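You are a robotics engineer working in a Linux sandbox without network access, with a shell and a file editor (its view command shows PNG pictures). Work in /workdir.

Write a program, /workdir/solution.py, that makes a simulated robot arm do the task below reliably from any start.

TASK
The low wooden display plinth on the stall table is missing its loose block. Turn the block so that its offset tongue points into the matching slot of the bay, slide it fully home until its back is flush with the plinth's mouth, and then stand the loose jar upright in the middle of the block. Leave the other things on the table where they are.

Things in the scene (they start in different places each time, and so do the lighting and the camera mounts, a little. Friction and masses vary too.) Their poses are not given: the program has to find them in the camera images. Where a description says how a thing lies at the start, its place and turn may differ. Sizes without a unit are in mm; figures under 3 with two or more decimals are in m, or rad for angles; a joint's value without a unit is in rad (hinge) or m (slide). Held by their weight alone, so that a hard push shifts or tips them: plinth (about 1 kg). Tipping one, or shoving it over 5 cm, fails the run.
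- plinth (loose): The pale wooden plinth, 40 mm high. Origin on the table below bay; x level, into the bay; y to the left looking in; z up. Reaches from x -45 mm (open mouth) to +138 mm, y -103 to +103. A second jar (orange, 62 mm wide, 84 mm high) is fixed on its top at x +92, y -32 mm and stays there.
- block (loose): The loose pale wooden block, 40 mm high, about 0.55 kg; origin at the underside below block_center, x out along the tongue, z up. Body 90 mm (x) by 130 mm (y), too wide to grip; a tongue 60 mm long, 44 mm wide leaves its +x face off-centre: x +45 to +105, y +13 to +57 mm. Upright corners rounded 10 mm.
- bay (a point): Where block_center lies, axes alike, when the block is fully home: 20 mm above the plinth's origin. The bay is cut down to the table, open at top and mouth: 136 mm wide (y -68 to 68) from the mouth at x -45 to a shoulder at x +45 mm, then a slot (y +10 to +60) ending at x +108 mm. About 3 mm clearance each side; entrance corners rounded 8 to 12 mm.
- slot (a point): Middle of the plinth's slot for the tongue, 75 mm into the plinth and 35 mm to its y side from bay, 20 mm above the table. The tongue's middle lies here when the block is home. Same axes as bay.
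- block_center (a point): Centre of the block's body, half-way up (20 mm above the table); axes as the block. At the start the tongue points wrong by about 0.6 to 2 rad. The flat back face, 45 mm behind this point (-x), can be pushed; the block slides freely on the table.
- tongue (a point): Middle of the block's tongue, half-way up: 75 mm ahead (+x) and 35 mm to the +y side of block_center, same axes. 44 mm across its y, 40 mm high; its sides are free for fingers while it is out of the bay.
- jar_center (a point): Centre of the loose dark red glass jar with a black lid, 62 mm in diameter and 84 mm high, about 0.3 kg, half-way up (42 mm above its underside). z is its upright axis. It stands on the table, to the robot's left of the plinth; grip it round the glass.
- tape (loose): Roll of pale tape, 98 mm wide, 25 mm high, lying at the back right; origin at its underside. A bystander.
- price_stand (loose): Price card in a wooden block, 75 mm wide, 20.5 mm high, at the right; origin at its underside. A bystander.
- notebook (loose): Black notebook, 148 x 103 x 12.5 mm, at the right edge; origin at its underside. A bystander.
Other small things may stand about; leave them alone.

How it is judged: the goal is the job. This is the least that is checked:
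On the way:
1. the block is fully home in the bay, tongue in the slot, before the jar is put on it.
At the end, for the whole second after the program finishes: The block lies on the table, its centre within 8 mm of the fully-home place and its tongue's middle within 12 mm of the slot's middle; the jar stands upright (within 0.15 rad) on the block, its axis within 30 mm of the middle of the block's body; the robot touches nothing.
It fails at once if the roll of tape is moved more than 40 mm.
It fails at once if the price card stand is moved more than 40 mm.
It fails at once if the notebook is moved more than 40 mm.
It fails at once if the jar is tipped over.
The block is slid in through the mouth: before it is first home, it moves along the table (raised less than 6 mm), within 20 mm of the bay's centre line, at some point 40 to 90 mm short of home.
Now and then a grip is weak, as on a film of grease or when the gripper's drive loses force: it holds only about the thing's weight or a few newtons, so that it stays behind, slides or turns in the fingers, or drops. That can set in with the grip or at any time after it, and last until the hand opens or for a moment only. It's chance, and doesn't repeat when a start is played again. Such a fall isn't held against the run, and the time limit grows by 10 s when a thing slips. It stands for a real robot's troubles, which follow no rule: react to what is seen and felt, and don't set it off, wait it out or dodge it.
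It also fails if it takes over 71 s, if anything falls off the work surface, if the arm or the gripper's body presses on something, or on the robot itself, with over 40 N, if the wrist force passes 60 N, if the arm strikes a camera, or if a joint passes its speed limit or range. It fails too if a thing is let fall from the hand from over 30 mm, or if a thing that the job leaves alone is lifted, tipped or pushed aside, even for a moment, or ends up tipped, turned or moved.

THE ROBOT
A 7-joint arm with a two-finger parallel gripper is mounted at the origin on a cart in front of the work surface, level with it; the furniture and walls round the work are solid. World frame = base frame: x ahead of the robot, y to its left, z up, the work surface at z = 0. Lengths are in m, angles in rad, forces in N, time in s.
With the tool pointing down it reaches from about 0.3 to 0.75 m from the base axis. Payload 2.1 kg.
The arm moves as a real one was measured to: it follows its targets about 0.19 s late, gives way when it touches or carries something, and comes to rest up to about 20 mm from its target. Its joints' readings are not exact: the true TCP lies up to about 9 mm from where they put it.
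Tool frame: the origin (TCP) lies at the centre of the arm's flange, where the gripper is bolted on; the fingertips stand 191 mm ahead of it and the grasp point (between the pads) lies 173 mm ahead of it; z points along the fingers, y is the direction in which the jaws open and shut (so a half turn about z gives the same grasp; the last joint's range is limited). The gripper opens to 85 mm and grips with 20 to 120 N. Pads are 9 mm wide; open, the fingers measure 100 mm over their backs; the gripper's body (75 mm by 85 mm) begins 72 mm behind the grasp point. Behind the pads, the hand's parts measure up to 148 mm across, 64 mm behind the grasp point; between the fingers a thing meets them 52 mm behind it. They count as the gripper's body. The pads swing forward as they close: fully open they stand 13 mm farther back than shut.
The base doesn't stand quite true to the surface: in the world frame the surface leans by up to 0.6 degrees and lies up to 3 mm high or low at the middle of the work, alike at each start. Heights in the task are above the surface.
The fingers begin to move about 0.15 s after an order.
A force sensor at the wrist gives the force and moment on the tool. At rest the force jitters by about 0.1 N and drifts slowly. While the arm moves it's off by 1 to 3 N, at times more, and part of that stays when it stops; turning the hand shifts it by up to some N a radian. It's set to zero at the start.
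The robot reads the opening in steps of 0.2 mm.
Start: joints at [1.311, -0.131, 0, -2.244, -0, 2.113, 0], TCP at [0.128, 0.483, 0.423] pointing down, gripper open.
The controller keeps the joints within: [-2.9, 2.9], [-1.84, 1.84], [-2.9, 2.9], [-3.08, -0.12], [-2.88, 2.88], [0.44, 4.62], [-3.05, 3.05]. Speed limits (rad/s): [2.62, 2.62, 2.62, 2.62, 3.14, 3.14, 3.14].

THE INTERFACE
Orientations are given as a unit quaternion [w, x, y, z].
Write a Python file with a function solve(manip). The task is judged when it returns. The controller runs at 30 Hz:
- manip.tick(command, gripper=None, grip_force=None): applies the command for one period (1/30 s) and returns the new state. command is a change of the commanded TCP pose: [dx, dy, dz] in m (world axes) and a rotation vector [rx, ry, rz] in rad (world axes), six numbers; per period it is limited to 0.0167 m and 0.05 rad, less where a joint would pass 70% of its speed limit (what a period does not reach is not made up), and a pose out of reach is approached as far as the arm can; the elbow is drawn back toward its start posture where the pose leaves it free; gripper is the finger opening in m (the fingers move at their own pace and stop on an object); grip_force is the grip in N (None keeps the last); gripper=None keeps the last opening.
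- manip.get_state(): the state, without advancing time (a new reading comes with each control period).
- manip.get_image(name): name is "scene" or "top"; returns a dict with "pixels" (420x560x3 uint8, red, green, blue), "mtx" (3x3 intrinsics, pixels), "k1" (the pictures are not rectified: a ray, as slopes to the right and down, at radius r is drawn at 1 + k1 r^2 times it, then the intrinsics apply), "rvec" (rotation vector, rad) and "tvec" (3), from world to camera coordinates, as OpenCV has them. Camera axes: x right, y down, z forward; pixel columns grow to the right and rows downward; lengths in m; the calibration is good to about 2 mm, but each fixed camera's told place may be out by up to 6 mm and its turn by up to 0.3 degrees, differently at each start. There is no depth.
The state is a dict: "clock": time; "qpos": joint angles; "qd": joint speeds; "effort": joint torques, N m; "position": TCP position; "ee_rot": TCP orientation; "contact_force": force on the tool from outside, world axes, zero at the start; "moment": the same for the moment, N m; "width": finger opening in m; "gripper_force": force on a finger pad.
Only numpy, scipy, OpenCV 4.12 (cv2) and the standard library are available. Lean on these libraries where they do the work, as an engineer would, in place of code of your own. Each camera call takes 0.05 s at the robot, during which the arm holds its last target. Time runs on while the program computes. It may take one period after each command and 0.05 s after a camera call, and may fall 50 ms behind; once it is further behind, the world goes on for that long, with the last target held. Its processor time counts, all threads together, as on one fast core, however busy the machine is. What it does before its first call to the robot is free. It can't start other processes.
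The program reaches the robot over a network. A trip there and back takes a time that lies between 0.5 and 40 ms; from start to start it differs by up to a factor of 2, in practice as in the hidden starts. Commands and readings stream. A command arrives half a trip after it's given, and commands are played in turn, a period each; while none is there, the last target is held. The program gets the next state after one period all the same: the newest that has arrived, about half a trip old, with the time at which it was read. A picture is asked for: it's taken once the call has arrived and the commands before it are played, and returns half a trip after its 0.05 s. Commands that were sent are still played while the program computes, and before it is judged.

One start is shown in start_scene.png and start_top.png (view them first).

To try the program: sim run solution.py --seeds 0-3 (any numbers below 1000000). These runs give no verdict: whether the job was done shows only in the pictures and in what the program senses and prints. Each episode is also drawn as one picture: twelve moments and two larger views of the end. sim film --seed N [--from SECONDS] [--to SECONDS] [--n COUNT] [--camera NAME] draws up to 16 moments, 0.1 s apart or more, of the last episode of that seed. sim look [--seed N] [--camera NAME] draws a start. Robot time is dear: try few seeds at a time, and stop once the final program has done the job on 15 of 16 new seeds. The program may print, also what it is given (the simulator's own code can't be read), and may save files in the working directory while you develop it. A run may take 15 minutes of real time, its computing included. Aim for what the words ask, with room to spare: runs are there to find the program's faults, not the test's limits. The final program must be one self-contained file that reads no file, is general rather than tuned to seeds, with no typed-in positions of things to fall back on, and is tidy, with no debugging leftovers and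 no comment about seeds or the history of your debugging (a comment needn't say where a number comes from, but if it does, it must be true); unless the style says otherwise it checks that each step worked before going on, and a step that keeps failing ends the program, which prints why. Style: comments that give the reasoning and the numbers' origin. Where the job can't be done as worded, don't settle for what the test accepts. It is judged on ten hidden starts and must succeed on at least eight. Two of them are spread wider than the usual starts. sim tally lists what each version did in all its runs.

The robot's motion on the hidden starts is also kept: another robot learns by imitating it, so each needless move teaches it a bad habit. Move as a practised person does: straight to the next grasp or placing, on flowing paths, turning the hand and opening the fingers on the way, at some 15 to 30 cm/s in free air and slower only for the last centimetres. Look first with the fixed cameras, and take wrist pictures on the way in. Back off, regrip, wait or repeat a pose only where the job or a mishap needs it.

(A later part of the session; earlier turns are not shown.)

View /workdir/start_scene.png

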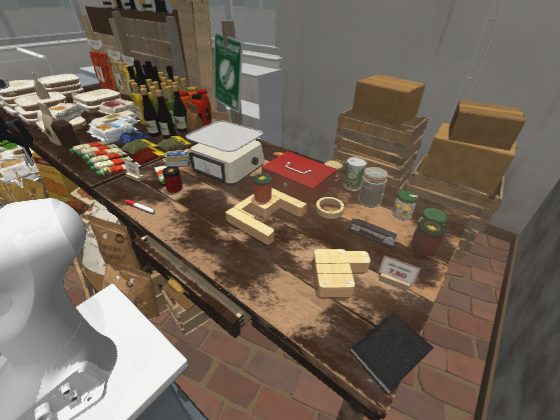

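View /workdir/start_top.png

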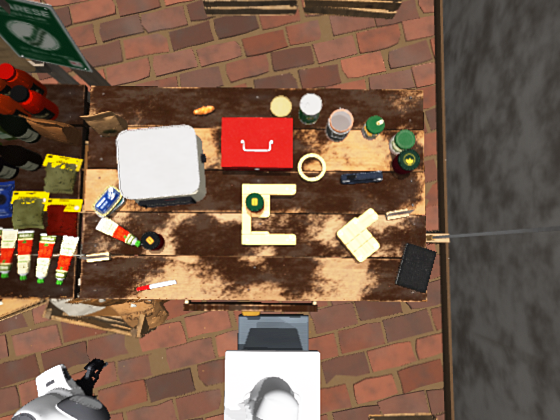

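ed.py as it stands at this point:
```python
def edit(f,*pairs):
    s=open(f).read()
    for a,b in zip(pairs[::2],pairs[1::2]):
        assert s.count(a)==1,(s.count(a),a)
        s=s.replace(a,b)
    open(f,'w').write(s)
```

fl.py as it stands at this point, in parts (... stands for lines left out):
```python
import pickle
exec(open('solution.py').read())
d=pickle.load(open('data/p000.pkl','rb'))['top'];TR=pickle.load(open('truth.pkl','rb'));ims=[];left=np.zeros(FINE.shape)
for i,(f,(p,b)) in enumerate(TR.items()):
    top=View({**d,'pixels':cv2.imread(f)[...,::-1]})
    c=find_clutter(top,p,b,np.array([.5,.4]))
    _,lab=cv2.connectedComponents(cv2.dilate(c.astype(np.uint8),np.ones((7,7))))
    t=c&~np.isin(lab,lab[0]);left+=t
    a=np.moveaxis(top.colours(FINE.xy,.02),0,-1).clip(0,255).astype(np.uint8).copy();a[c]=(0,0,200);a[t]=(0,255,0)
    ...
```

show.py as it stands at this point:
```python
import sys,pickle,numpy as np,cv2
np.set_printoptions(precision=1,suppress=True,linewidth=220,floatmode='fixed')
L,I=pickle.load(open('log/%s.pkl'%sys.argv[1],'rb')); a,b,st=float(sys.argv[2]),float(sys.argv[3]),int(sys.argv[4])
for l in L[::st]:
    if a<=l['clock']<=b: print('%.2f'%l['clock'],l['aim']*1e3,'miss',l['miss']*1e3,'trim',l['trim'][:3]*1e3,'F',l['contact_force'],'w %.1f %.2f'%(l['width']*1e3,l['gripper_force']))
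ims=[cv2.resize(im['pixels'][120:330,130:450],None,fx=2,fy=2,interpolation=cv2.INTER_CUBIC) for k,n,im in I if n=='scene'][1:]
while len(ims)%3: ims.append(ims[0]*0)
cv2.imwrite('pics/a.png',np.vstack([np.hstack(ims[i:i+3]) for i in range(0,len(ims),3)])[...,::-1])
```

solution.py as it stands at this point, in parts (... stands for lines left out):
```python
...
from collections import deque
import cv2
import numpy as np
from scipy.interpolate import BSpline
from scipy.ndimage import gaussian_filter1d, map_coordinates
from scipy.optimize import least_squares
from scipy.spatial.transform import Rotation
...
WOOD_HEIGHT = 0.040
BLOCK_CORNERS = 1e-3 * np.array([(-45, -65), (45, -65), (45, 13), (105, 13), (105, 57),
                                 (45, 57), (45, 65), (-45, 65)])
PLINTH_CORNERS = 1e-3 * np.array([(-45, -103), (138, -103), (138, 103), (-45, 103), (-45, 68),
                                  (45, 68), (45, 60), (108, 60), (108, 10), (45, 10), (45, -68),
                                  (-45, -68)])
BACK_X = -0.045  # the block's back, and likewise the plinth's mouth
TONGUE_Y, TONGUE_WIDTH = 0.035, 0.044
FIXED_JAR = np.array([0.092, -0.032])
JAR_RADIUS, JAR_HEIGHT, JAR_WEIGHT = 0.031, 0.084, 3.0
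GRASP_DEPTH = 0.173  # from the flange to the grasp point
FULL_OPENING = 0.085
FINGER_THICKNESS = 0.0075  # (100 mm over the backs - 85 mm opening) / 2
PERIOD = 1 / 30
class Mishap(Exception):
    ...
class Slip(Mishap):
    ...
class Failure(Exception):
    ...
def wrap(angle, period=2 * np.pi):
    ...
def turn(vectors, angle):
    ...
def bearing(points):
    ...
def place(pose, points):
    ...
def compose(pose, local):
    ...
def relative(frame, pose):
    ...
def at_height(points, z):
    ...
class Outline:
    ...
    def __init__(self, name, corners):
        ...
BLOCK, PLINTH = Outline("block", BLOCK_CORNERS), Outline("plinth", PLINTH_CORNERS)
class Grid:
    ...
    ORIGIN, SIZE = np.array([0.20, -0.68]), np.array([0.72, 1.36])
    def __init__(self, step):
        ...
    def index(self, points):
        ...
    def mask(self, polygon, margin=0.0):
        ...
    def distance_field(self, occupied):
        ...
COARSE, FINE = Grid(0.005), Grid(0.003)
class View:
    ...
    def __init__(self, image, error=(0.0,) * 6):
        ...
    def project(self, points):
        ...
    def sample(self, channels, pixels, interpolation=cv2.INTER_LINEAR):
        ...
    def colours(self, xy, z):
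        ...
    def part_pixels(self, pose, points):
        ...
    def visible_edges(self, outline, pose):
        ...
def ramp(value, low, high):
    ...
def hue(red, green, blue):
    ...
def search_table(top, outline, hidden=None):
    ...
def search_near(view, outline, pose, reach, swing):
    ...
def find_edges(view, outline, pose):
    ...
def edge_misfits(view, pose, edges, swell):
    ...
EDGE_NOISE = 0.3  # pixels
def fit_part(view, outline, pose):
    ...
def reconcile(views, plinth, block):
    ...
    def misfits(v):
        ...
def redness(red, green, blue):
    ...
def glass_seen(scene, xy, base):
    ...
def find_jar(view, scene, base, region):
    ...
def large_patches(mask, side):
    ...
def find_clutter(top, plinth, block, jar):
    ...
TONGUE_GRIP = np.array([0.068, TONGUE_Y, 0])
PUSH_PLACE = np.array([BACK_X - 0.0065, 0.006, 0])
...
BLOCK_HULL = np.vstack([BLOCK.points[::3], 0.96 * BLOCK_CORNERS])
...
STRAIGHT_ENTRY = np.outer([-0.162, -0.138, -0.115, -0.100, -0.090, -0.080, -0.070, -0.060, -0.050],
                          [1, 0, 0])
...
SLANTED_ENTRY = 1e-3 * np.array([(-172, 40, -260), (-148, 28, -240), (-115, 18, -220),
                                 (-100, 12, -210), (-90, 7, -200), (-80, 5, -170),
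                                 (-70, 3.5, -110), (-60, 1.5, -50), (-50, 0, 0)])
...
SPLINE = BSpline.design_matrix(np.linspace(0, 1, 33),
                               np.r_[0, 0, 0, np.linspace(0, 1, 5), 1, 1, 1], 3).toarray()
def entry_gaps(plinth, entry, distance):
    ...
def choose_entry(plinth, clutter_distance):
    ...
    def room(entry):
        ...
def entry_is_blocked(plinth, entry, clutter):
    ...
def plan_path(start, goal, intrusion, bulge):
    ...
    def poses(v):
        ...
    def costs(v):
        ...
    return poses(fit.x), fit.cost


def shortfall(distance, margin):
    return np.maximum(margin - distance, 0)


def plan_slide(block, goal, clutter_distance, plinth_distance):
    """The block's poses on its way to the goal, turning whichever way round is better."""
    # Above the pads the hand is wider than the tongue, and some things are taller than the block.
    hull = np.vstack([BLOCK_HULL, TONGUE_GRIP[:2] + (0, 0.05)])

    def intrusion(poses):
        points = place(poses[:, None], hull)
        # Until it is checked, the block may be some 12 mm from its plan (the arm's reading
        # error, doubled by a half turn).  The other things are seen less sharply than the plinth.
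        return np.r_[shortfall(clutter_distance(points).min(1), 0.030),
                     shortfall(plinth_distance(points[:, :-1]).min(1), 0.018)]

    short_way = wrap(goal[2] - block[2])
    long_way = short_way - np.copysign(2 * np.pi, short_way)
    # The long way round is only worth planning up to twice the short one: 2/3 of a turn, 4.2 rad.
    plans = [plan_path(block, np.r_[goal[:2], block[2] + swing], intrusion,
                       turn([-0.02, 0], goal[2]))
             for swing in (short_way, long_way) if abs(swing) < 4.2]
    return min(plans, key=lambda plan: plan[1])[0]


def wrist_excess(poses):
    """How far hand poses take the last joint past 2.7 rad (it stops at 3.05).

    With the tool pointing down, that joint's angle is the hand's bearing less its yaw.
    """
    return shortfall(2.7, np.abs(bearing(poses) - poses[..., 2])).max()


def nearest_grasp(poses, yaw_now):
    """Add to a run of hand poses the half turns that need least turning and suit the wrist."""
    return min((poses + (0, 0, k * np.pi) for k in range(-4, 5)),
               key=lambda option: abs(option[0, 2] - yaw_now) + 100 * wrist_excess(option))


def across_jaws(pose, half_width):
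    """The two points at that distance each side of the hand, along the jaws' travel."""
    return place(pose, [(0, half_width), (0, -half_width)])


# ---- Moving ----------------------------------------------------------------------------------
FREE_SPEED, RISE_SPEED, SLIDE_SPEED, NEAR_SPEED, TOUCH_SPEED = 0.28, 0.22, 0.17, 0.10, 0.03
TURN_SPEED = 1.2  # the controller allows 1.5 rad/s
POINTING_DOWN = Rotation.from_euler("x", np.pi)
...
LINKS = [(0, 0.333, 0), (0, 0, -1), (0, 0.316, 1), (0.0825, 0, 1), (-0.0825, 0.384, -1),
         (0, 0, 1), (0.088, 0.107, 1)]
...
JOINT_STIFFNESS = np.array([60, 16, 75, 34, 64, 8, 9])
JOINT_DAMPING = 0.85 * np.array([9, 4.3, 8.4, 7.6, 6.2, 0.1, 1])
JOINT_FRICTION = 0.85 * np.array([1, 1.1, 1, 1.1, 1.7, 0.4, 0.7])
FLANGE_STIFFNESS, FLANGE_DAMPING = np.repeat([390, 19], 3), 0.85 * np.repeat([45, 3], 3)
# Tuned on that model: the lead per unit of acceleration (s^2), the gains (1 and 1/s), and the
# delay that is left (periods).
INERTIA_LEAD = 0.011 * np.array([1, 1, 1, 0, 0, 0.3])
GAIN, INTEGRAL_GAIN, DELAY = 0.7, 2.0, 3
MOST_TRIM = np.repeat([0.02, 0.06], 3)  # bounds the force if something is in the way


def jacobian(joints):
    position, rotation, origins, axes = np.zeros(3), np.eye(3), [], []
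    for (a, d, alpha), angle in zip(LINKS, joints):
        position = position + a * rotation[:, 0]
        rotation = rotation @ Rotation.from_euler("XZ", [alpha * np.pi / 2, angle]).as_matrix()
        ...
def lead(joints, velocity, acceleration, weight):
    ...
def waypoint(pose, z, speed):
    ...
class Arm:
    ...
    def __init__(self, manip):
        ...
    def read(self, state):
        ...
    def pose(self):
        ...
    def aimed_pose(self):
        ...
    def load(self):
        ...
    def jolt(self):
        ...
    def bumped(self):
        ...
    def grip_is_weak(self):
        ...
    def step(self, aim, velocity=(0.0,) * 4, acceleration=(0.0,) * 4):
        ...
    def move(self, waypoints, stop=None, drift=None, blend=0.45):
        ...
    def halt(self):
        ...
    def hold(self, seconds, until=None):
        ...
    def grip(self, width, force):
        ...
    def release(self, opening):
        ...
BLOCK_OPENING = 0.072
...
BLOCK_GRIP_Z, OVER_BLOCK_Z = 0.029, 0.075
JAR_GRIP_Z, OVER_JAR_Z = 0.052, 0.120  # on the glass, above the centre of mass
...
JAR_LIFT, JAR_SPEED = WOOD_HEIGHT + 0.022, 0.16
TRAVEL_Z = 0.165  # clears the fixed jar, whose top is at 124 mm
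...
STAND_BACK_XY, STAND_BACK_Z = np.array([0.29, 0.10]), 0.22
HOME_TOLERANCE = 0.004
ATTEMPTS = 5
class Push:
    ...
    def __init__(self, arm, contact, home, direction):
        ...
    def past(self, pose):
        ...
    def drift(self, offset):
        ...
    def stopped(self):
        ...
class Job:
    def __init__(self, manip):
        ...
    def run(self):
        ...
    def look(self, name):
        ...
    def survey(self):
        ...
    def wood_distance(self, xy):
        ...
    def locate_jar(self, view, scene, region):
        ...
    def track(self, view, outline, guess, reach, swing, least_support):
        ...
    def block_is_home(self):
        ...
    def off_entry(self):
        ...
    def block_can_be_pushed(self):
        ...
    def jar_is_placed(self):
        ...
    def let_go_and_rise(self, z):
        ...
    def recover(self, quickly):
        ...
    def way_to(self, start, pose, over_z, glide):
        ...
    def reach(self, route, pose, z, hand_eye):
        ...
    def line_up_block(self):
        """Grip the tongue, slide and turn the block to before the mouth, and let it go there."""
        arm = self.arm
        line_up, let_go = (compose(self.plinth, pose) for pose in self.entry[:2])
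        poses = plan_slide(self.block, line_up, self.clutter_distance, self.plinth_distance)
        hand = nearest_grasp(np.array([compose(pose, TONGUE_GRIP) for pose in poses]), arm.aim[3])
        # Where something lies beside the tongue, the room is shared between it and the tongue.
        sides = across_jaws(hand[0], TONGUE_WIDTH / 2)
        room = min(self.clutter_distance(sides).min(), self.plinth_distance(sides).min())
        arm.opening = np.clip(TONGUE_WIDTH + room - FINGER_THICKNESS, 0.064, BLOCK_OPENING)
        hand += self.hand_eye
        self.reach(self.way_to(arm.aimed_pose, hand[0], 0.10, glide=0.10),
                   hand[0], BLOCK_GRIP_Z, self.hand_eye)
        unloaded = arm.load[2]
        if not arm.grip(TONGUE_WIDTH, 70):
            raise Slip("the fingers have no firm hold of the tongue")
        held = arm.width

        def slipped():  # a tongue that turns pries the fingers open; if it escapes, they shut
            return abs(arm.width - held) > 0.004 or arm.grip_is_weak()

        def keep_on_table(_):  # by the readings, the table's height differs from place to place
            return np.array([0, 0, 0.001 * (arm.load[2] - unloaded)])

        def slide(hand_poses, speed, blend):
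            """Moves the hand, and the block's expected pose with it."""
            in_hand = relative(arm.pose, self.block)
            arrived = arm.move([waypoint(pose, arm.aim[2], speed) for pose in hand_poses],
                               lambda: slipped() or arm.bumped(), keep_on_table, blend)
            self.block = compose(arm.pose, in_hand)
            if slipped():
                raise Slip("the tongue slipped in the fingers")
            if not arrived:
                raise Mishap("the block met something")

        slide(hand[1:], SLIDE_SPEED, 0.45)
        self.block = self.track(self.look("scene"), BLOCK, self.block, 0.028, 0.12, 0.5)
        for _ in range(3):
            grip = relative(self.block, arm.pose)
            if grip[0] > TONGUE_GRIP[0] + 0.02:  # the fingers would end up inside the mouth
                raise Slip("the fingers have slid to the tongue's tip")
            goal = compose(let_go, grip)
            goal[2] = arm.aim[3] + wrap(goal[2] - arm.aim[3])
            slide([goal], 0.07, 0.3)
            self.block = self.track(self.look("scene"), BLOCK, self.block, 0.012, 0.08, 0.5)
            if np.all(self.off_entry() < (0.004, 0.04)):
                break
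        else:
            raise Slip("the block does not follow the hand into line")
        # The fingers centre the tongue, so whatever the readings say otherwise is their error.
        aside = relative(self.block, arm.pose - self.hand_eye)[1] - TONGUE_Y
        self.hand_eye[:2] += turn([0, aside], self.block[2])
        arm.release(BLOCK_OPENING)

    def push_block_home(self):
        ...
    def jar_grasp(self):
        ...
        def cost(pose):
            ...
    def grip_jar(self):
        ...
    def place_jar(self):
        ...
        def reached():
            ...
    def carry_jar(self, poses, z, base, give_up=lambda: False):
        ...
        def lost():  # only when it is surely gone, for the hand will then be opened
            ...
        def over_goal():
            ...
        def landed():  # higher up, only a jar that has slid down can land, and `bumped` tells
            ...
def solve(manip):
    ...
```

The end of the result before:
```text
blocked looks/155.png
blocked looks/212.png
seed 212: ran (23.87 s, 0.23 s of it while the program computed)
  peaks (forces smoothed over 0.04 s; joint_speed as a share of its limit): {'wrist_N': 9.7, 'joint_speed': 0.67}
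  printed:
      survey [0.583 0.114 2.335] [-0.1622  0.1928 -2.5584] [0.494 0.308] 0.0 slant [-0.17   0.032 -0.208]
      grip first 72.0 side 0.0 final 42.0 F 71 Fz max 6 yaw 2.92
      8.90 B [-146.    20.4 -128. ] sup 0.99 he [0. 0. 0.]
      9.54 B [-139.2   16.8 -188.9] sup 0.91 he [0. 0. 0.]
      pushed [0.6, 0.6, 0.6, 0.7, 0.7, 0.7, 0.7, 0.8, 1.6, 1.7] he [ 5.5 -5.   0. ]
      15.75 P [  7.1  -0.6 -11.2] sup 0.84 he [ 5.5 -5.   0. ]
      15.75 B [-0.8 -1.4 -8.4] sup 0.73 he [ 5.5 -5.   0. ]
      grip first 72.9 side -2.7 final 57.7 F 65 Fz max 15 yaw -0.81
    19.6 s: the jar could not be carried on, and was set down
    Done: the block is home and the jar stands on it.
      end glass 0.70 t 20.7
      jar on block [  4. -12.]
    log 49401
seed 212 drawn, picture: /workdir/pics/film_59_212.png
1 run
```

```bash
cd /workdir && python3 show.py 49401 17.4 20 2
```

```text
17.43 [ 452.8  231.7  114.0 -814.2] miss [  3.4 -11.0   1.8   3.7  -8.1  -1.3] trim [ 20.0 -20.0 -18.8] F [-0.8 -3.7 -3.8] w 57.7 64.50
17.49 [ 450.2  221.5  114.0 -814.7] miss [  2.5 -11.6   2.6   1.3  -6.3  -1.2] trim [ 20.0 -20.0 -18.5] F [-1.1 -3.9 -3.4] w 57.7 64.50
17.56 [ 448.7  211.1  114.0 -815.2] miss [  1.6 -11.4   2.4   0.5  -4.8  -0.9] trim [ 20.0 -20.0 -18.2] F [-1.4 -4.9 -3.8] w 57.7 64.50
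17.62 [ 448.4  200.6  114.0 -815.8] miss [  1.0 -10.9   1.3   0.8  -3.6  -0.4] trim [ 20.0 -20.0 -17.9] F [-1.5 -4.3 -3.4] w 57.7 64.51
17.69 [ 449.2  190.1  114.0 -816.4] miss [  1.0 -10.2  -0.2   1.5  -3.0   0.3] trim [ 20.0 -20.0 -17.9] F [-1.1 -4.5 -1.8] w 57.7 64.52
17.76 [ 451.2  179.7  114.0 -816.9] miss [ 1.3 -9.9 -1.8  1.5 -2.1  0.6] trim [ 20.0 -20.0 -18.1] F [-1.6 -4.2 -2.1] w 57.7 64.52
17.82 [ 454.3  169.7  114.0 -817.5] miss [  1.9 -10.0  -2.8   0.9  -1.1   0.7] trim [ 20.0 -20.0 -18.5] F [-1.5 -5.5 -3.1] w 57.7 64.53
17.89 [ 458.6  160.0  114.0 -818.1] miss [  2.4 -10.3  -3.2   0.2   0.1   0.4] trim [ 20.0 -20.0 -18.9] F [-1.4 -4.7 -1.7] w 57.7 64.53
17.96 [ 463.9  150.9  114.0 -818.6] miss [  3.1 -10.6  -2.7   0.2   0.4  -0.1] trim [ 20.0 -20.0 -19.3] F [-3.0 -3.8 -2.6] w 57.7 64.49
18.02 [ 470.1  142.4  114.0 -819.2] miss [  3.9 -10.7  -2.1   1.1  -0.7  -0.1] trim [ 20.0 -20.0 -19.6] F [-2.3 -5.0 -3.4] w 57.7 64.50
18.09 [ 477.3  134.7  114.0 -819.8] miss [  4.5 -10.8  -1.2   2.0  -1.3   0.2] trim [ 20.0 -20.0 -19.7] F [-1.4 -4.4 -5.1] w 57.7 64.52
18.16 [ 485.2  127.7  114.0 -820.4] miss [  4.6 -11.0  -0.3   2.0  -1.1   0.8] trim [ 20.0 -20.0 -19.8] F [-1.5 -4.5 -4.1] w 57.7 64.51
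18.23 [ 493.8  121.7  114.0 -821.0] miss [  4.0 -11.4   0.4   1.2   0.4   1.1] trim [ 20.0 -20.0 -19.8] F [-1.1 -4.0 -3.6] w 57.7 64.52
18.29 [ 503.1  116.6  114.0 -821.6] miss [  3.2 -11.6   0.8   0.2   2.2   1.4] trim [ 20.0 -20.0 -19.7] F [-1.3 -4.8 -3.9] w 57.7 64.52
18.36 [ 512.8  112.7  114.0 -822.2] miss [  2.6 -11.5   0.9   0.0   2.9   1.4] trim [ 20.0 -20.0 -19.5] F [-1.0 -5.0 -4.0] w 57.7 64.52
18.43 [ 523.0  109.8  114.0 -822.8] miss [  2.4 -11.2   0.7   0.6   2.7   1.3] trim [ 20.0 -20.0 -19.4] F [-1.2 -4.8 -2.2] w 57.7 64.52
18.49 [ 533.4  108.1  114.0 -823.4] miss [  2.4 -10.9   0.3   1.3   2.2   1.2] trim [ 20.0 -20.0 -19.4] F [-1.6 -4.3 -3.4] w 57.7 64.52
18.56 [ 543.9  107.5  114.0 -824.0] miss [  2.6 -10.7  -0.1   1.8   1.8   1.0] trim [ 20.0 -20.0 -19.4] F [-1.1 -3.7 -4.2] w 57.7 64.52
18.62 [ 554.4  108.0  114.0 -824.6] miss [  2.7 -10.7  -0.5   2.0   1.6   0.9] trim [ 20.0 -20.0 -19.4] F [-0.9 -3.4 -3.9] w 57.7 64.52
18.69 [ 564.5  109.4  113.7 -825.2] miss [  2.8 -10.7  -0.6   2.0   1.8   0.8] trim [ 20.0 -20.0 -19.5] F [-1.5 -3.0 -2.7] w 57.7 64.52
18.76 [ 573.3  111.2  112.7 -825.7] miss [  2.9 -10.5  -0.5   2.1   2.0   0.6] trim [ 20.0 -20.0 -19.6] F [-1.0 -4.3 -2.8] w 57.7 64.53
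18.82 [ 579.6  112.9  110.4 -826.0] miss [  3.1 -10.4  -0.0   2.0   2.3   0.3] trim [ 20.0 -20.0 -19.6] F [ 0.1 -4.8 -1.0] w 57.7 64.55
18.89 [ 583.3  113.9  107.0 -826.2] miss [  3.2 -10.6   0.6   1.7   2.9   0.0] trim [ 20.0 -20.0 -19.6] F [ 0.8 -4.1 -2.4] w 57.7 64.56
18.96 [ 584.8  114.4  103.4 -826.3] miss [  3.5 -10.6   1.6   1.7   2.9   0.5] trim [ 20.0 -20.0 -19.4] F [-0.2 -4.9 -2.5] w 57.7 64.53
19.02 [ 585.1  114.5  100.1 -826.3] miss [  4.3 -10.7   2.4   2.1  -0.0   0.6] trim [ 20.0 -20.0 -19.1] F [-0.6 -4.4 -3.2] w 57.7 64.51
19.09 [ 585.1  114.5   97.6 -826.3] miss [  5.1 -10.8   3.0   3.4  -4.6   0.3] trim [ 20.0 -20.0 -18.7] F [-0.9 -3.9 -3.2] w 57.7 64.49
19.16 [ 585.1  114.5   95.5 -826.3] miss [  5.2 -11.0   2.9   3.9  -5.8  -0.1] trim [ 20.0 -20.0 -18.3] F [-0.8 -4.4 -3.8] w 57.7 64.48
19.23 [ 585.1  114.5   93.5 -826.3] miss [  4.4 -11.1   1.8   3.5  -3.3  -0.1] trim [ 20.0 -20.0 -18.0] F [-1.0 -3.9 -2.6] w 57.7 64.47
19.29 [ 585.1  114.5   91.5 -826.3] miss [  3.0 -11.1  -0.4   2.2   1.4   0.5] trim [ 20.0 -20.0 -18.0] F [-1.3 -4.1 -1.1] w 57.7 64.73
19.36 [ 585.1  114.5   89.5 -826.3] miss [  2.1 -11.1  -2.4   1.3   4.1   0.9] trim [ 20.0 -20.0 -18.2] F [-1.5 -4.5  0.7] w 57.7 64.88
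19.43 [ 585.1  114.5   87.5 -826.3] miss [  1.8 -11.1  -4.4   0.5   5.2   1.2] trim [ 20.0 -20.0 -18.8] F [-1.8 -4.9  2.4] w 57.7 65.04
19.49 [ 585.1  114.5   85.5 -826.3] miss [  1.8 -11.0  -6.3   0.1   5.0   1.6] trim [ 20.0 -20.0 -19.5] F [-1.9 -5.0  4.4] w 57.7 65.25
19.56 [ 585.1  114.5   83.5 -826.3] miss [  1.7 -11.0  -8.2  -0.4   4.9   1.8] trim [ 20.0 -20.0 -20.0] F [-2.5 -5.0  6.8] w 57.7 65.49
19.62 [ 583.6  125.5   95.6 -828.4] miss [0.0 0.0 0.0 0.0 0.0 0.0] trim [ 20.0 -20.0 -20.0] F [-2.7 -5.3  9.2] w 57.7 65.74
19.69 [ 583.6  125.5   95.6 -828.4] miss [-0.4 -0.1  0.0 -1.7  6.7  0.1] trim [ 20.0 -20.0 -20.0] F [-2.3 -6.8  8.9] w 57.7 65.67
19.76 [ 583.6  125.5   95.6 -828.4] miss [-0.3 -1.3 -0.1 -2.5  7.0 -1.5] trim [ 19.9 -20.0 -20.0] F [-1.0 -6.8  2.4] w 57.7 65.10
19.82 [ 583.6  125.5   95.6 -828.4] miss [ 0.5 -5.1 -0.1 -4.6  6.6 -6.9] trim [ 19.9 -20.0 -20.0] F [-0.8 -4.5  0.3] w 64.9 0.00
19.89 [ 583.6  125.5   95.9 -828.4] miss [  2.0 -10.3   0.7  -6.8   4.7 -11.8] trim [ 20.0 -20.0 -19.9] F [-1.4 -4.2 -0.0] w 74.9 0.00
19.96 [ 583.6  125.5   97.5 -828.4] miss [  3.1 -14.4   1.0  -8.3   3.8 -13.9] trim [ 20.0 -20.0 -19.8] F [-1.1 -3.5  0.0] w 81.5 0.00
```

```bash
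cd /workdir && python3 - <<'E'
import pickle,numpy as np,glob
np.set_printoptions(precision=2,suppress=True,linewidth=220)
L,I=pickle.load(open('log/49401.pkl','rb'))
for l in L[0:480:6]: print('%.1f'%l['clock'],(l['aim']*1e3).round(),'miss',(l['miss'][:3]*1e3).round(),'trim',(l['trim']*1e3).round(),'q',np.array(l['qpos']),'%.2f'%(abs(np.array(l['qd']))/np.array([2.62]*4+[3.14]*3)).max())
for f in sorted(glob.glob('log/[0-9]*.pkl')):
    L,I=pickle.load(open(f,'rb'));print(f,(np.abs([l['trim'] for l in L]).max(0)*1e3).round(),'reach %.3f'%max(np.hypot(*l['aim'][:2]) for l in L),'q4 %.2f'%max(l['qpos'][3] for l in L))
E
```

```text
0.4 [ 128.  483.  248. 1311.] miss [0. 0. 0.] trim [0. 0. 0. 0. 0. 0.] q [ 1.31 -0.13  0.   -2.24 -0.    2.11 -0.  ] 0.00
0.6 [ 136.  473.  246. 1341.] miss [-1. -0.  1.] trim [-0.  0.  0.  1. -0. -0.] q [ 1.31 -0.13 -0.01 -2.25  0.    2.12 -0.01] 0.09
0.8 [ 167.  436.  241. 1453.] miss [-4. -0.  5.] trim [-1. -0.  2.  1. -1. -2.] q [ 1.3  -0.17 -0.05 -2.32 -0.01  2.15 -0.14] 0.29
1.0 [ 202.  394.  234. 1584.] miss [-2. -0.  1.] trim [-2. -0.  3.  2. -1. -2.] q [ 1.27 -0.25 -0.12 -2.4  -0.03  2.15 -0.34] 0.34
1.2 [ 238.  351.  227. 1715.] miss [ 0.  0. -3.] trim [-2. -0.  2.  1. -2. -0.] q [ 1.23 -0.33 -0.19 -2.49 -0.07  2.17 -0.56] 0.36
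1.4 [ 274.  308.  220. 1846.] miss [1. 2. 1.] trim [-2.  0.  1. -1. -3.  0.] q [ 1.18 -0.37 -0.27 -2.55 -0.11  2.19 -0.78] 0.36
1.6 [ 309.  266.  214. 1977.] miss [2. 0. 2.] trim [-1.  1.  2. -2. -4.  1.] q [ 1.13 -0.39 -0.34 -2.57 -0.15  2.19 -1.01] 0.37
1.8 [ 345.  223.  207. 2108.] miss [ 2. -1. -1.] trim [-1.  1.  2. -3. -6.  1.] q [ 1.07 -0.4  -0.42 -2.58 -0.19  2.21 -1.25] 0.39
2.0 [ 381.  180.  200. 2239.] miss [ 3. -0. -2.] trim [ 0.  1.  1. -6. -7.  1.] q [ 1.01 -0.39 -0.5  -2.58 -0.22  2.23 -1.49] 0.39
2.2 [ 416.  138.  193. 2370.] miss [ 3. -2.  1.] trim [ 2.  0.  1. -9. -7.  2.] q [ 0.96 -0.33 -0.57 -2.54 -0.22  2.25 -1.75] 0.41
2.4 [ 452.   95.  187. 2500.] miss [-1.  1.  1.] trim [ 2. -0.  2. -6. -6.  1.] q [ 0.9  -0.25 -0.63 -2.48 -0.21  2.27 -2.01] 0.46
2.6 [ 488.   52.  180. 2631.] miss [ 3. -2. -1.] trim [ 3. -0.  2. -4. -8.  1.] q [ 0.85 -0.15 -0.69 -2.41 -0.11  2.28 -2.32] 0.47
2.8 [ 523.   10.  173. 2762.] miss [ 1.  0. -2.] trim [  3.  -1.   2.  -7. -10.   2.] q [ 0.76 -0.03 -0.7  -2.32 -0.03  2.3  -2.61] 0.46
3.0 [ 558.  -32.  164. 2879.] miss [-1.  3. -2.] trim [ 3.  0.  1. -4. -8.  3.] q [ 0.65  0.11 -0.68 -2.21  0.07  2.3  -2.89] 0.37
3.2 [ 590.  -70.  140. 2918.] miss [ 2. -3. -1.] trim [ 3.  1.  0.  8. -4.  8.] q [ 0.36  0.21 -0.44 -2.11  0.07  2.3  -3.01] 0.64
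3.4 [ 618. -104.  110. 2918.] miss [ 17. -25.  -5.] trim [ 7. -6. -1. 19. -7. 14.] q [ 0.01  0.29 -0.11 -2.03  0.01  2.3  -3.02] 0.67
3.6 [ 629. -118.   79. 2918.] miss [ 20. -18. -12.] trim [ 16. -16.  -5.  25. -15.  16.] q [-0.26  0.39  0.11 -1.94 -0.07  2.32 -3.03] 0.32
3.8 [ 630. -118.   55. 2918.] miss [12.  5. -5.] trim [ 20. -17.  -9.  27. -17.  21.] q [-0.32  0.49  0.14 -1.91 -0.11  2.39 -3.02] 0.13
4.0 [ 630. -118.   36. 2918.] miss [ 10. -10.   2.] trim [ 20. -18.  -9.  31. -18.  23.] q [-0.32  0.54  0.16 -1.91 -0.13  2.43 -3.  ] 0.05
4.2 [ 630. -118.   29. 2918.] miss [  8. -12.  -8.] trim [ 20. -20. -10.  32. -20.  23.] q [-0.32  0.55  0.16 -1.9  -0.13  2.44 -3.  ] 0.02
4.4 [ 630. -118.   29. 2918.] miss [ 9. -5. -6.] trim [ 20. -20. -13.  33. -20.  26.] q [-0.34  0.56  0.16 -1.9  -0.14  2.45 -3.  ] 0.03
4.6 [ 630. -118.   29. 2918.] miss [ 9. -6. -4.] trim [ 20. -20. -15.  33. -21.  30.] q [-0.34  0.56  0.17 -1.9  -0.14  2.45 -3.  ] 0.01
4.8 [ 630. -118.   29. 2918.] miss [ 8. -8. -4.] trim [ 20. -20. -16.  33. -21.  31.] q [-0.34  0.56  0.18 -1.9  -0.15  2.45 -3.  ] 0.01
5.0 [ 630. -119.   29. 2908.] miss [ 8. -8. -4.] trim [ 20. -20. -18.  33. -21.  31.] q [-0.34  0.56  0.18 -1.9  -0.15  2.45 -3.  ] 0.00
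5.2 [ 630. -128.   29. 2774.] miss [ 7. -8. -4.] trim [ 20. -20. -20.  33. -21.  31.] q [-0.34  0.57  0.17 -1.89 -0.15  2.45 -2.95] 0.20
5.4 [ 630. -143.   30. 2538.] miss [ 4. -8. -4.] trim [ 20. -20. -20.  33. -19.  31.] q [-0.34  0.58  0.14 -1.87 -0.12  2.45 -2.79] 0.27
5.6 [ 629. -158.   31. 2298.] miss [ 4. -4. -3.] trim [ 20. -20. -20.  33. -16.  28.] q [-0.32  0.58  0.09 -1.86 -0.07  2.45 -2.61] 0.30
5.8 [ 624. -171.   32. 2058.] miss [ 4. -6. -3.] trim [ 20. -20. -20.  32. -12.  26.] q [-0.29  0.58  0.04 -1.86 -0.02  2.45 -2.42] 0.31
6.0 [ 616. -182.   33. 1818.] miss [ 2. -9. -2.] trim [ 20. -20. -20.  29.  -8.  25.] q [-0.26  0.57 -0.   -1.87  0.02  2.45 -2.22] 0.31
6.2 [ 606. -190.   33. 1578.] miss [  1. -11.  -1.] trim [ 20. -20. -20.  24.  -5.  25.] q [-0.24  0.56 -0.04 -1.89  0.06  2.45 -2.03] 0.33
6.4 [ 594. -193.   33. 1338.] miss [  2. -12.  -1.] trim [ 20. -20. -20.  19.  -5.  24.] q [-0.21  0.54 -0.09 -1.92  0.09  2.45 -1.82] 0.33
6.6 [ 581. -192.   34. 1098.] miss [  2. -11.  -1.] trim [ 20. -20. -20.  13.  -7.  24.] q [-0.19  0.51 -0.12 -1.97  0.12  2.47 -1.6 ] 0.34
6.8 [ 568. -186.   34.  858.] miss [  2. -11.  -1.] trim [ 20. -20. -20.   8.  -7.  24.] q [-0.16  0.48 -0.15 -2.03  0.14  2.5  -1.38] 0.37
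7.0 [ 556. -175.   34.  618.] miss [  2. -11.  -1.] trim [ 20. -20. -20.   3.  -7.  24.] q [-0.12  0.45 -0.18 -2.09  0.16  2.52 -1.14] 0.38
7.2 [ 547. -159.   34.  378.] miss [  2. -11.  -0.] trim [ 20. -20. -20.  -2.  -6.  25.] q [-0.07  0.42 -0.2  -2.14  0.17  2.55 -0.9 ] 0.40
7.4 [ 541. -141.   34.  138.] miss [  2. -11.  -0.] trim [ 20. -20. -20.  -6.  -4.  25.] q [-0.03  0.4  -0.22 -2.19  0.18  2.57 -0.64] 0.42
7.6 [ 539. -120.   34. -102.] miss [  1. -11.   0.] trim [ 20. -20. -20.  -9.  -1.  26.] q [ 0.03  0.38 -0.24 -2.22  0.18  2.59 -0.37] 0.43
7.8 [ 543.  -96.   34. -341.] miss [  1. -11.   0.] trim [ 20. -20. -20. -11.   3.  26.] q [ 0.08  0.37 -0.25 -2.23  0.19  2.6  -0.09] 0.45
8.0 [ 556.  -69.   34. -569.] miss [  2. -11.   0.] trim [ 20. -20. -20. -13.   7.  26.] q [ 0.13  0.38 -0.26 -2.22  0.19  2.6   0.19] 0.44
8.2 [ 574.  -40.   34. -758.] miss [  3. -10.   0.] trim [ 20. -20. -20. -14.  12.  26.] q [ 0.19  0.41 -0.26 -2.18  0.19  2.58  0.45] 0.39
8.4 [ 594.  -13.   34. -908.] miss [ 2. -8.  1.] trim [ 20. -20. -19. -13.  15.  26.] q [ 0.23  0.45 -0.26 -2.11  0.19  2.55  0.68] 0.32
8.6 [  609.     5.    34. -1002.] miss [ 1. -5.  1.] trim [ 20. -20. -19. -11.  19.  26.] q [ 0.27  0.5  -0.26 -2.03  0.19  2.51  0.84] 0.20
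8.8 [  611.     8.    34. -1015.] miss [ 3. -7.  1.] trim [ 20. -20. -19.  -7.  21.  25.] q [ 0.28  0.52 -0.25 -2.    0.19  2.49  0.91] 0.04
9.1 [  611.     9.    34. -1019.] miss [ 2. -9.  1.] trim [ 20. -20. -19.  -5.  23.  25.] q [ 0.27  0.52 -0.25 -2.    0.19  2.49  0.92] 0.02
9.3 [  609.    18.    34. -1068.] miss [ 2. -9.  1.] trim [ 20. -20. -18.  -4.  26.  27.] q [ 0.27  0.51 -0.24 -2.    0.19  2.49  0.96] 0.12
9.5 [  609.    20.    34. -1078.] miss [ 0. -8.  1.] trim [ 20. -20. -18.  -5.  28.  29.] q [ 0.27  0.51 -0.23 -2.    0.18  2.49  1.  ] 0.04
9.8 [  609.    20.    34. -1078.] miss [ 1. -9.  1.] trim [ 20. -20. -17.  -3.  29.  26.] q [ 0.26  0.51 -0.21 -2.    0.17  2.49  1.01] 0.02
9.9 [  609.    20.    35. -1078.] miss [  1. -10.   2.] trim [ 20. -20. -17.  -3.  30.  22.] q [ 0.24  0.51 -0.2  -2.    0.17  2.49  1.01] 0.03
10.2 [  611.    18.    58. -1076.] miss [  2. -10.   2.] trim [ 20. -20. -16.  -4.  30.  21.] q [ 0.24  0.49 -0.19 -2.    0.13  2.47  1.05] 0.09
10.3 [  637.    -5.    75. -1053.] miss [ -1. -12.  -1.] trim [ 20. -20. -16.  -1.  29.  22.] q [ 0.21  0.46 -0.18 -1.94  0.12  2.4   1.03] 0.22
10.6 [  678.   -41.    75. -1016.] miss [  0. -10.  -7.] trim [ 19. -20. -18.  -2.  31.  22.] q [ 0.12  0.54 -0.16 -1.79  0.12  2.32  0.94] 0.34
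10.8 [ 700.  -61.   61. -996.] miss [  5. -12.  -0.] trim [ 20. -20. -19.  -5.  31.  25.] q [ 0.06  0.65 -0.14 -1.63  0.12  2.27  0.88] 0.21
10.9 [ 701.  -61.   37. -996.] miss [  6. -13.   7.] trim [ 20. -20. -17.  -8.  28.  28.] q [ 0.03  0.73 -0.12 -1.58  0.12  2.28  0.86] 0.07
11.2 [ 697.  -54.   29. -995.] miss [  2. -12.  -0.] trim [ 20. -20. -16. -11.  26.  28.] q [ 0.03  0.74 -0.12 -1.58  0.12  2.32  0.86] 0.03
11.3 [ 690.  -43.   29. -992.] miss [ 0. -8. -3.] trim [ 20. -20. -17. -11.  28.  29.] q [ 0.04  0.72 -0.12 -1.61  0.09  2.33  0.88] 0.07
11.6 [ 680.  -28.   29. -982.] miss [-1. -9. -1.] trim [ 20. -20. -18.  -8.  30.  29.] q [ 0.05  0.7  -0.1  -1.65  0.09  2.35  0.9 ] 0.09
11.8 [ 672.  -10.   29. -968.] miss [-1. -9. -1.] trim [ 19. -20. -18.  -7.  31.  29.] q [ 0.06  0.68 -0.09 -1.69  0.08  2.37  0.91] 0.08
11.9 [ 664.    8.   29. -916.] miss [-1. -9. -1.] trim [ 19. -20. -18.  -7.  31.  28.] q [ 0.08  0.66 -0.07 -1.73  0.06  2.39  0.92] 0.08
12.2 [ 656.   26.   29. -835.] miss [  0. -10.  -0.] trim [ 19. -20. -18.  -6.  32.  26.] q [ 0.08  0.64 -0.04 -1.77  0.04  2.4   0.89] 0.07
12.3 [ 644.   41.   29. -807.] miss [ 0. -9.  0.] trim [ 19. -20. -18.  -6.  31.  27.] q [ 0.09  0.61 -0.02 -1.81  0.03  2.42  0.86] 0.09
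12.6 [ 631.   55.   29. -807.] miss [ -0. -10.   0.] trim [ 19. -20. -18.  -8.  31.  28.] q [ 0.11  0.58 -0.02 -1.86  0.03  2.44  0.88] 0.10
12.8 [ 624.   62.   29. -807.] miss [  1. -11.   0.] trim [ 19. -20. -18.  -9.  30.  27.] q [ 0.14  0.56 -0.02 -1.9   0.03  2.46  0.9 ] 0.05
12.9 [ 620.   66.   29. -807.] miss [  0. -10.   0.] trim [ 19. -20. -18. -10.  29.  27.] q [ 0.14  0.55 -0.02 -1.92  0.03  2.47  0.91] 0.03
13.2 [ 622.   74.   29. -810.] miss [ 1. -1. -0.] trim [ 19. -20. -18. -11.  30.  28.] q [ 0.14  0.55 -0.02 -1.93  0.02  2.48  0.92] 0.01
13.3 [ 626.   69.   41. -810.] miss [ 2. -8. -0.] trim [ 20. -20. -18. -13.  31.  26.] q [ 0.14  0.55 -0.02 -1.92  0.02  2.46  0.92] 0.07
13.6 [ 624.   72.   80. -810.] miss [  1. -14.   3.] trim [ 20. -20. -18. -15.  28.  23.] q [ 0.14  0.52 -0.02 -1.9   0.02  2.41  0.92] 0.13
13.8 [ 608.   89.  128. -810.] miss [ -3. -13.   3.] trim [ 19. -20. -16. -16.  30.  23.] q [ 0.16  0.42 -0.02 -1.92  0.01  2.35  0.96] 0.24
13.9 [ 588.  119.  161. -810.] miss [ -1. -15.  -4.] trim [ 19. -20. -17. -18.  32.  25.] q [ 0.19  0.29 -0.   -1.96  0.01  2.26  1.  ] 0.20
14.2 [ 565.  167.  165. -810.] miss [  3. -15.  -4.] trim [ 19. -20. -18. -20.  34.  25.] q [ 0.24  0.23  0.02 -2.01 -0.    2.24  1.08] 0.16
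14.3 [ 541.  218.  165. -810.] miss [  5. -12.   3.] trim [ 20. -20. -18. -19.  32.  25.] q [ 0.31  0.23  0.05 -2.03 -0.02  2.24  1.18] 0.15
14.6 [ 518.  268.  164. -810.] miss [  2. -13.   2.] trim [ 20. -20. -17. -18.  28.  25.] q [ 0.37  0.22  0.08 -2.03 -0.02  2.25  1.28] 0.16
14.8 [ 503.  302.  144. -810.] miss [  3. -12.  -0.] trim [ 20. -20. -17. -17.  27.  25.] q [ 0.43  0.23  0.11 -2.04 -0.03  2.27  1.37] 0.11
14.9 [ 500.  308.  104. -810.] miss [  5. -10.  -2.] trim [ 20. -20. -18. -17.  28.  24.] q [ 0.46  0.28  0.11 -2.06 -0.04  2.33  1.41] 0.14
15.2 [ 500.  308.   79. -810.] miss [  4. -10.   0.] trim [ 20. -20. -18. -15.  25.  25.] q [ 0.47  0.35  0.1  -2.06 -0.05  2.4   1.42] 0.11
15.3 [ 500.  308.   60. -810.] miss [  2. -11.   3.] trim [ 20. -20. -17. -15.  23.  26.] q [ 0.48  0.4   0.09 -2.07 -0.06  2.46  1.42] 0.06
15.6 [ 500.  308.   52. -810.] miss [  3. -11.  -0.] trim [ 20. -20. -17. -15.  22.  26.] q [ 0.49  0.42  0.09 -2.07 -0.06  2.48  1.42] 0.02
15.8 [ 500.  308.   52. -810.] miss [  3. -11.  -1.] trim [ 20. -20. -17. -15.  22.  26.] q [ 0.49  0.42  0.09 -2.07 -0.06  2.49  1.42] 0.00
16.0 [ 500.  308.   52. -810.] miss [  2. -11.  -1.] trim [ 20. -20. -18. -15.  21.  27.] q [ 0.49  0.42  0.08 -2.07 -0.06  2.49  1.42] 0.01
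16.2 [ 500.  308.   52. -810.] miss [  2. -11.  -2.] trim [ 20. -20. -18. -15.  21.  27.] q [ 0.49  0.42  0.08 -2.07 -0.06  2.49  1.42] 0.01
16.4 [ 500.  308.   55. -810.] miss [  2. -11.  -2.] trim [ 20. -20. -20. -14.  22.  27.] q [ 0.5   0.42  0.08 -2.07 -0.06  2.49  1.42] 0.00
log/04733.pkl [ 5.  4.  6. 17. 17. 11.] reach 0.679 q4 -1.68
log/08653.pkl [ 5.  2.  7. 14. 18. 13.] reach 0.680 q4 -1.67
log/10413.pkl [ 4.  7.  5. 23. 16. 12.] reach 0.641 q4 -1.86
log/10859.pkl [12.  2.  7. 13. 28. 14.] reach 0.617 q4 -1.95
log/22089.pkl [ 4.  5.  7. 17. 12. 14.] reach 0.679 q4 -1.68
log/26782.pkl [ 5.  4.  9. 15. 14. 12.] reach 0.706 q4 -1.49
log/27183.pkl [ 8. 12. 10. 49. 27. 10.] reach 0.637 q4 -1.87
log/28578.pkl [ 5.  4.  8. 15. 12. 12.] reach 0.694 q4 -1.60
log/30859.pkl [ 5. 15.  7. 14. 10. 19.] reach 0.667 q4 -1.73
log/42184.pkl [ 5.  4.  7. 19. 15. 13.] reach 0.662 q4 -1.75
log/48764.pkl [ 4.  5.  7. 15. 14. 11.] reach 0.626 q4 -1.91
log/49401.pkl [20. 20. 20. 33. 34. 31.] reach 0.704 q4 -1.58
log/51111.pkl [ 7.  9.  8. 24. 20.  9.] reach 0.630 q4 -1.90
log/52097.pkl [ 5.  5. 10. 19. 22. 12.] reach 0.644 q4 -1.84
log/53677.pkl [ 4.  4.  7. 12. 10.  9.] reach 0.649 q4 -1.82
log/64707.pkl [ 5.  3.  6. 13. 11. 15.] reach 0.713 q4 -1.49
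log/65017.pkl [ 3.  5.  6. 14. 13. 12.] reach 0.694 q4 -1.56
log/65528.pkl [ 6.  5. 10. 14. 21. 10.] reach 0.688 q4 -1.63
log/72598.pkl [ 4.  2. 10. 15. 12. 13.] reach 0.708 q4 -1.52
log/76507.pkl [ 7.  5.  7. 14. 23. 15.] reach 0.636 q4 -1.87
log/83923.pkl [ 6.  5.  8. 11. 16. 17.] reach 0.658 q4 -1.78
log/86280.pkl [ 4.  5.  7. 12. 10. 13.] reach 0.670 q4 -1.72
log/87279.pkl [ 4.  8.  7. 19. 13. 60.] reach 0.638 q4 -1.87
log/90426.pkl [ 6. 11.  6. 10. 12. 13.] reach 0.687 q4 -1.65
```

```bash
cd /workdir && python3 - <<'E'
from ed import edit
s=open('part_rest.py').read()
a=s.index('def wrist_excess');b=s.index('def across_jaws');blk=s[a:b]
s=s[:a]+s[b:];s=s.replace('def plan_slide',blk+'def plan_slide');open('part_rest.py','w').write(s)
edit('part_rest.py','''def plan_slide(block, goal, clutter_distance, plinth_distance):
    """The block's poses on its way to the goal, turning whichever way round is better."""
''','''def plan_slide(block, goal, yaw_now, clutter_distance, plinth_distance):
    """The hand's poses as it draws the block to the goal, by the better way round."""
''','''    short_way = wrap(goal[2] - block[2])
''','''    def plan(swing):
        poses, cost = plan_path(block, np.r_[goal[:2], block[2] + swing], intrusion,
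                                turn([-0.02, 0], goal[2]))
        hand = nearest_grasp(np.array([compose(pose, TONGUE_GRIP) for pose in poses]), yaw_now)
        # So weighted, running the wrist to its stop costs several times as much as a usual path.
        return hand, cost + 0.1 * wrist_excess(hand) ** 2

    short_way = wrap(goal[2] - block[2])
''','''    plans = [plan_path(block, np.r_[goal[:2], block[2] + swing], intrusion,
                       turn([-0.02, 0], goal[2]))
             for swing in (short_way, long_way) if abs(swing) < 4.2]
    return min(plans, key=lambda plan: plan[1])[0]
''','''    return min((plan(swing) for swing in (short_way, long_way) if abs(swing) < 4.2),
               key=lambda option: option[1])[0]
''','''        poses = plan_slide(self.block, line_up, self.clutter_distance, self.plinth_distance)
        hand = nearest_grasp(np.array([compose(pose, TONGUE_GRIP) for pose in poses]), arm.aim[3])
''','''        hand = plan_slide(self.block, line_up, arm.aim[3], self.clutter_distance,
                          self.plinth_distance)
''','''MOST_TRIM = np.repeat([0.02, 0.06], 3)  # bounds the force if something is in the way
''','''# The trim has room to make up for commands that the controller cuts short near a joint's limit,
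# but is bounded, so that it cannot wind up without end against something in the way.
MOST_TRIM = np.repeat([0.035, 0.1], 3)
''')
E
cat part_vision.py part_rest.py > solution.py; awk 'length>100' solution.py
python3 - <<'E'
import pickle
exec(open('solution.py').read())
d=pickle.load(open('data/p000.pkl','rb'))['top'];TR=pickle.load(open('truth.pkl','rb'));C=[]
_p=plan_path
def plan_path(*a):
    r=_p(*a);C.append(r[1]);return r
for f,(p,b) in TR.items():
    top=View({**d,'pixels':cv2.imread(f)[...,::-1]});cd=FINE.distance_field(find_clutter(top,p,b,np.array([.5,.4])));e=choose_entry(p,cd)
    h=plan_slide(b,compose(p,e[0]),1.311,cd,FINE.distance_field(FINE.mask(place(p,PLINTH_CORNERS))))
    j=bearing(h)-h[:,2]
    if abs(j).max()>2.6 or abs(h[-1,2]-h[0,2])>2.9: print(f,'swing %.2f j7 %.2f..%.2f'%(h[-1,2]-h[0,2],j[0],j[-1]))
print(np.percentile(C,[10,50,90]))
E
```

```text
looks/102.png swing -2.97 j7 -1.94..1.38
looks/112.png swing -0.35 j7 -2.71..-1.73
looks/116.png swing -0.46 j7 -2.69..-1.92
looks/117.png swing 3.02 j7 0.95..-1.80
looks/121.png swing 3.12 j7 1.34..-1.35
looks/132.png swing 2.92 j7 1.16..-1.21
looks/133.png swing -0.56 j7 -2.69..-1.84
looks/134.png swing 2.97 j7 1.03..-1.58
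looks/152.png swing 2.93 j7 1.02..-1.62
looks/157.png swing -1.03 j7 -2.71..-1.43
looks/210.png swing -3.04 j7 -2.15..1.43
[0.00038839 0.0013041  0.00271078]
```

```bash
cd /workdir && sim run solution.py --seeds 300-305 | grep -v drawn; sim tally | tail -1
```

```text
seed 300: ran (22.65 s, 0.29 s of it while the program computed)
  peaks (forces smoothed over 0.04 s; joint_speed as a share of its limit): {'wrist_N': 9.49, 'joint_speed': 0.49}
  printed:
    Done: the block is home and the jar stands on it.
seed 301: ran (22.34 s, 0.32 s of it while the program computed)
  peaks (forces smoothed over 0.04 s; joint_speed as a share of its limit): {'wrist_N': 7.7, 'joint_speed': 0.47}
  printed:
    Done: the block is home and the jar stands on it.
seed 302: ran (20.03 s, 0.17 s of it while the program computed)
  peaks (forces smoothed over 0.04 s; joint_speed as a share of its limit): {'wrist_N': 8.4, 'joint_speed': 0.5}
  printed:
    Done: the block is home and the jar stands on it.
seed 303: ran (20.07 s, 0.12 s of it while the program computed)
  peaks (forces smoothed over 0.04 s; joint_speed as a share of its limit): {'wrist_N': 9.65, 'joint_speed': 0.48}
  printed:
    Done: the block is home and the jar stands on it.
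seed 304: ran (21.61 s, 0.22 s of it while the program computed)
  peaks (forces smoothed over 0.04 s; joint_speed as a share of its limit): {'wrist_N': 10.04, 'joint_speed': 0.4}
  printed:
    Done: the block is home and the jar stands on it.
seed 305: ran (20.16 s, 0.11 s of it while the program computed)
  peaks (forces smoothed over 0.04 s; joint_speed as a share of its limit): {'wrist_N': 11.4, 'joint_speed': 0.47}
  printed:
    Done: the block is home and the jar stands on it.
6 run
version 15, solution.py as it stands: 6 runs, on seeds 300-305; peak wrist force 11 N, highest fall 0 mm, largest shift of a thing to be left alone 0 mm
```

```bash
cd /workdir && sim run solution.py --seeds 306-310 | grep -v drawn; sim tally | tail -1
```

```text
seed 306: ran (21.02 s, 0.23 s of it while the program computed)
  peaks (forces smoothed over 0.04 s; joint_speed as a share of its limit): {'wrist_N': 8.21, 'joint_speed': 0.48}
  printed:
    Done: the block is home and the jar stands on it.
seed 307: ran (20.56 s, 0.23 s of it while the program computed)
  peaks (forces smoothed over 0.04 s; joint_speed as a share of its limit): {'wrist_N': 11.03, 'joint_speed': 0.46}
  printed:
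    Done: the block is home and the jar stands on it.
seed 308: ran (20.37 s, 0.24 s of it while the program computed)
  peaks (forces smoothed over 0.04 s; joint_speed as a share of its limit): {'wrist_N': 9.59, 'joint_speed': 0.33}
  printed:
    Done: the block is home and the jar stands on it.
seed 309: ran (22.02 s, 0.26 s of it while the program computed)
  peaks (forces smoothed over 0.04 s; joint_speed as a share of its limit): {'wrist_N': 10.14, 'joint_speed': 0.43}
  printed:
    Done: the block is home and the jar stands on it.
seed 310: ran (21.82 s, 0.26 s of it while the program computed)
  peaks (forces smoothed over 0.04 s; joint_speed as a share of its limit): {'wrist_N': 9.74, 'joint_speed': 0.4}
  printed:
    Done: the block is home and the jar stands on it.
5 run
version 15, solution.py as it stands: 11 runs, on seeds 300-310; peak wrist force 11 N, highest fall 0 mm, largest shift of a thing to be left alone 0 mm
```

```bash
cd /workdir && sim run solution.py --seeds 311-315 | grep -v drawn; sim tally | tail -1
python3 - <<'E'
import cv2,glob,numpy as np
T=[]
for s in range(300,316):
    im=cv2.imread(sorted(glob.glob(f'pics/film_*_{s}.png'))[-1])[830:1000,765:965]
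    im=cv2.resize(im,None,fx=2,fy=2,interpolation=cv2.INTER_CUBIC);cv2.putText(im,str(s),(5,22),0,.8,(0,255,255),2);T.append(im)
cv2.imwrite('pics/a.png',np.vstack([np.hstack(T[i:i+4]) for i in range(0,16,4)]))
E
```

View /workdir/pics/a.png

```text
seed 311: ran (1.71 s, 0.24 s of it while the program computed)
  peaks (forces smoothed over 0.04 s; joint_speed as a share of its limit): {'wrist_N': 0.04, 'joint_speed': 0.0}
  printed:
    Stopped: something lies before the bay's mouth, and the block would shove it.
seed 312: ran (22.45 s, 0.29 s of it while the program computed)
  peaks (forces smoothed over 0.04 s; joint_speed as a share of its limit): {'wrist_N': 7.88, 'joint_speed': 0.33}
  printed:
    Done: the block is home and the jar stands on it.
seed 313: ran (23.23 s, 0.28 s of it while the program computed)
  peaks (forces smoothed over 0.04 s; joint_speed as a share of its limit): {'wrist_N': 9.35, 'joint_speed': 0.43}
  printed:
    Done: the block is home and the jar stands on it.
seed 314: ran (20.33 s, 0.23 s of it while the program computed)
  peaks (forces smoothed over 0.04 s; joint_speed as a share of its limit): {'wrist_N': 10.15, 'joint_speed': 0.32}
  printed:
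    Done: the block is home and the jar stands on it.
seed 315: ran (21.07 s, 0.28 s of it while the program computed)
  peaks (forces smoothed over 0.04 s; joint_speed as a share of its limit): {'wrist_N': 9.47, 'joint_speed': 0.44}
  printed:
    Done: the block is home and the jar stands on it.
5 run
version 15, solution.py as it stands: 16 runs, on seeds 300-315; peak wrist force 11 N, highest fall 0 mm, largest shift of a thing to be left alone 0 mm
Traceback (most recent call last):
  File "<stdin>", line 4, in <module>
IndexError: list index out of range
```

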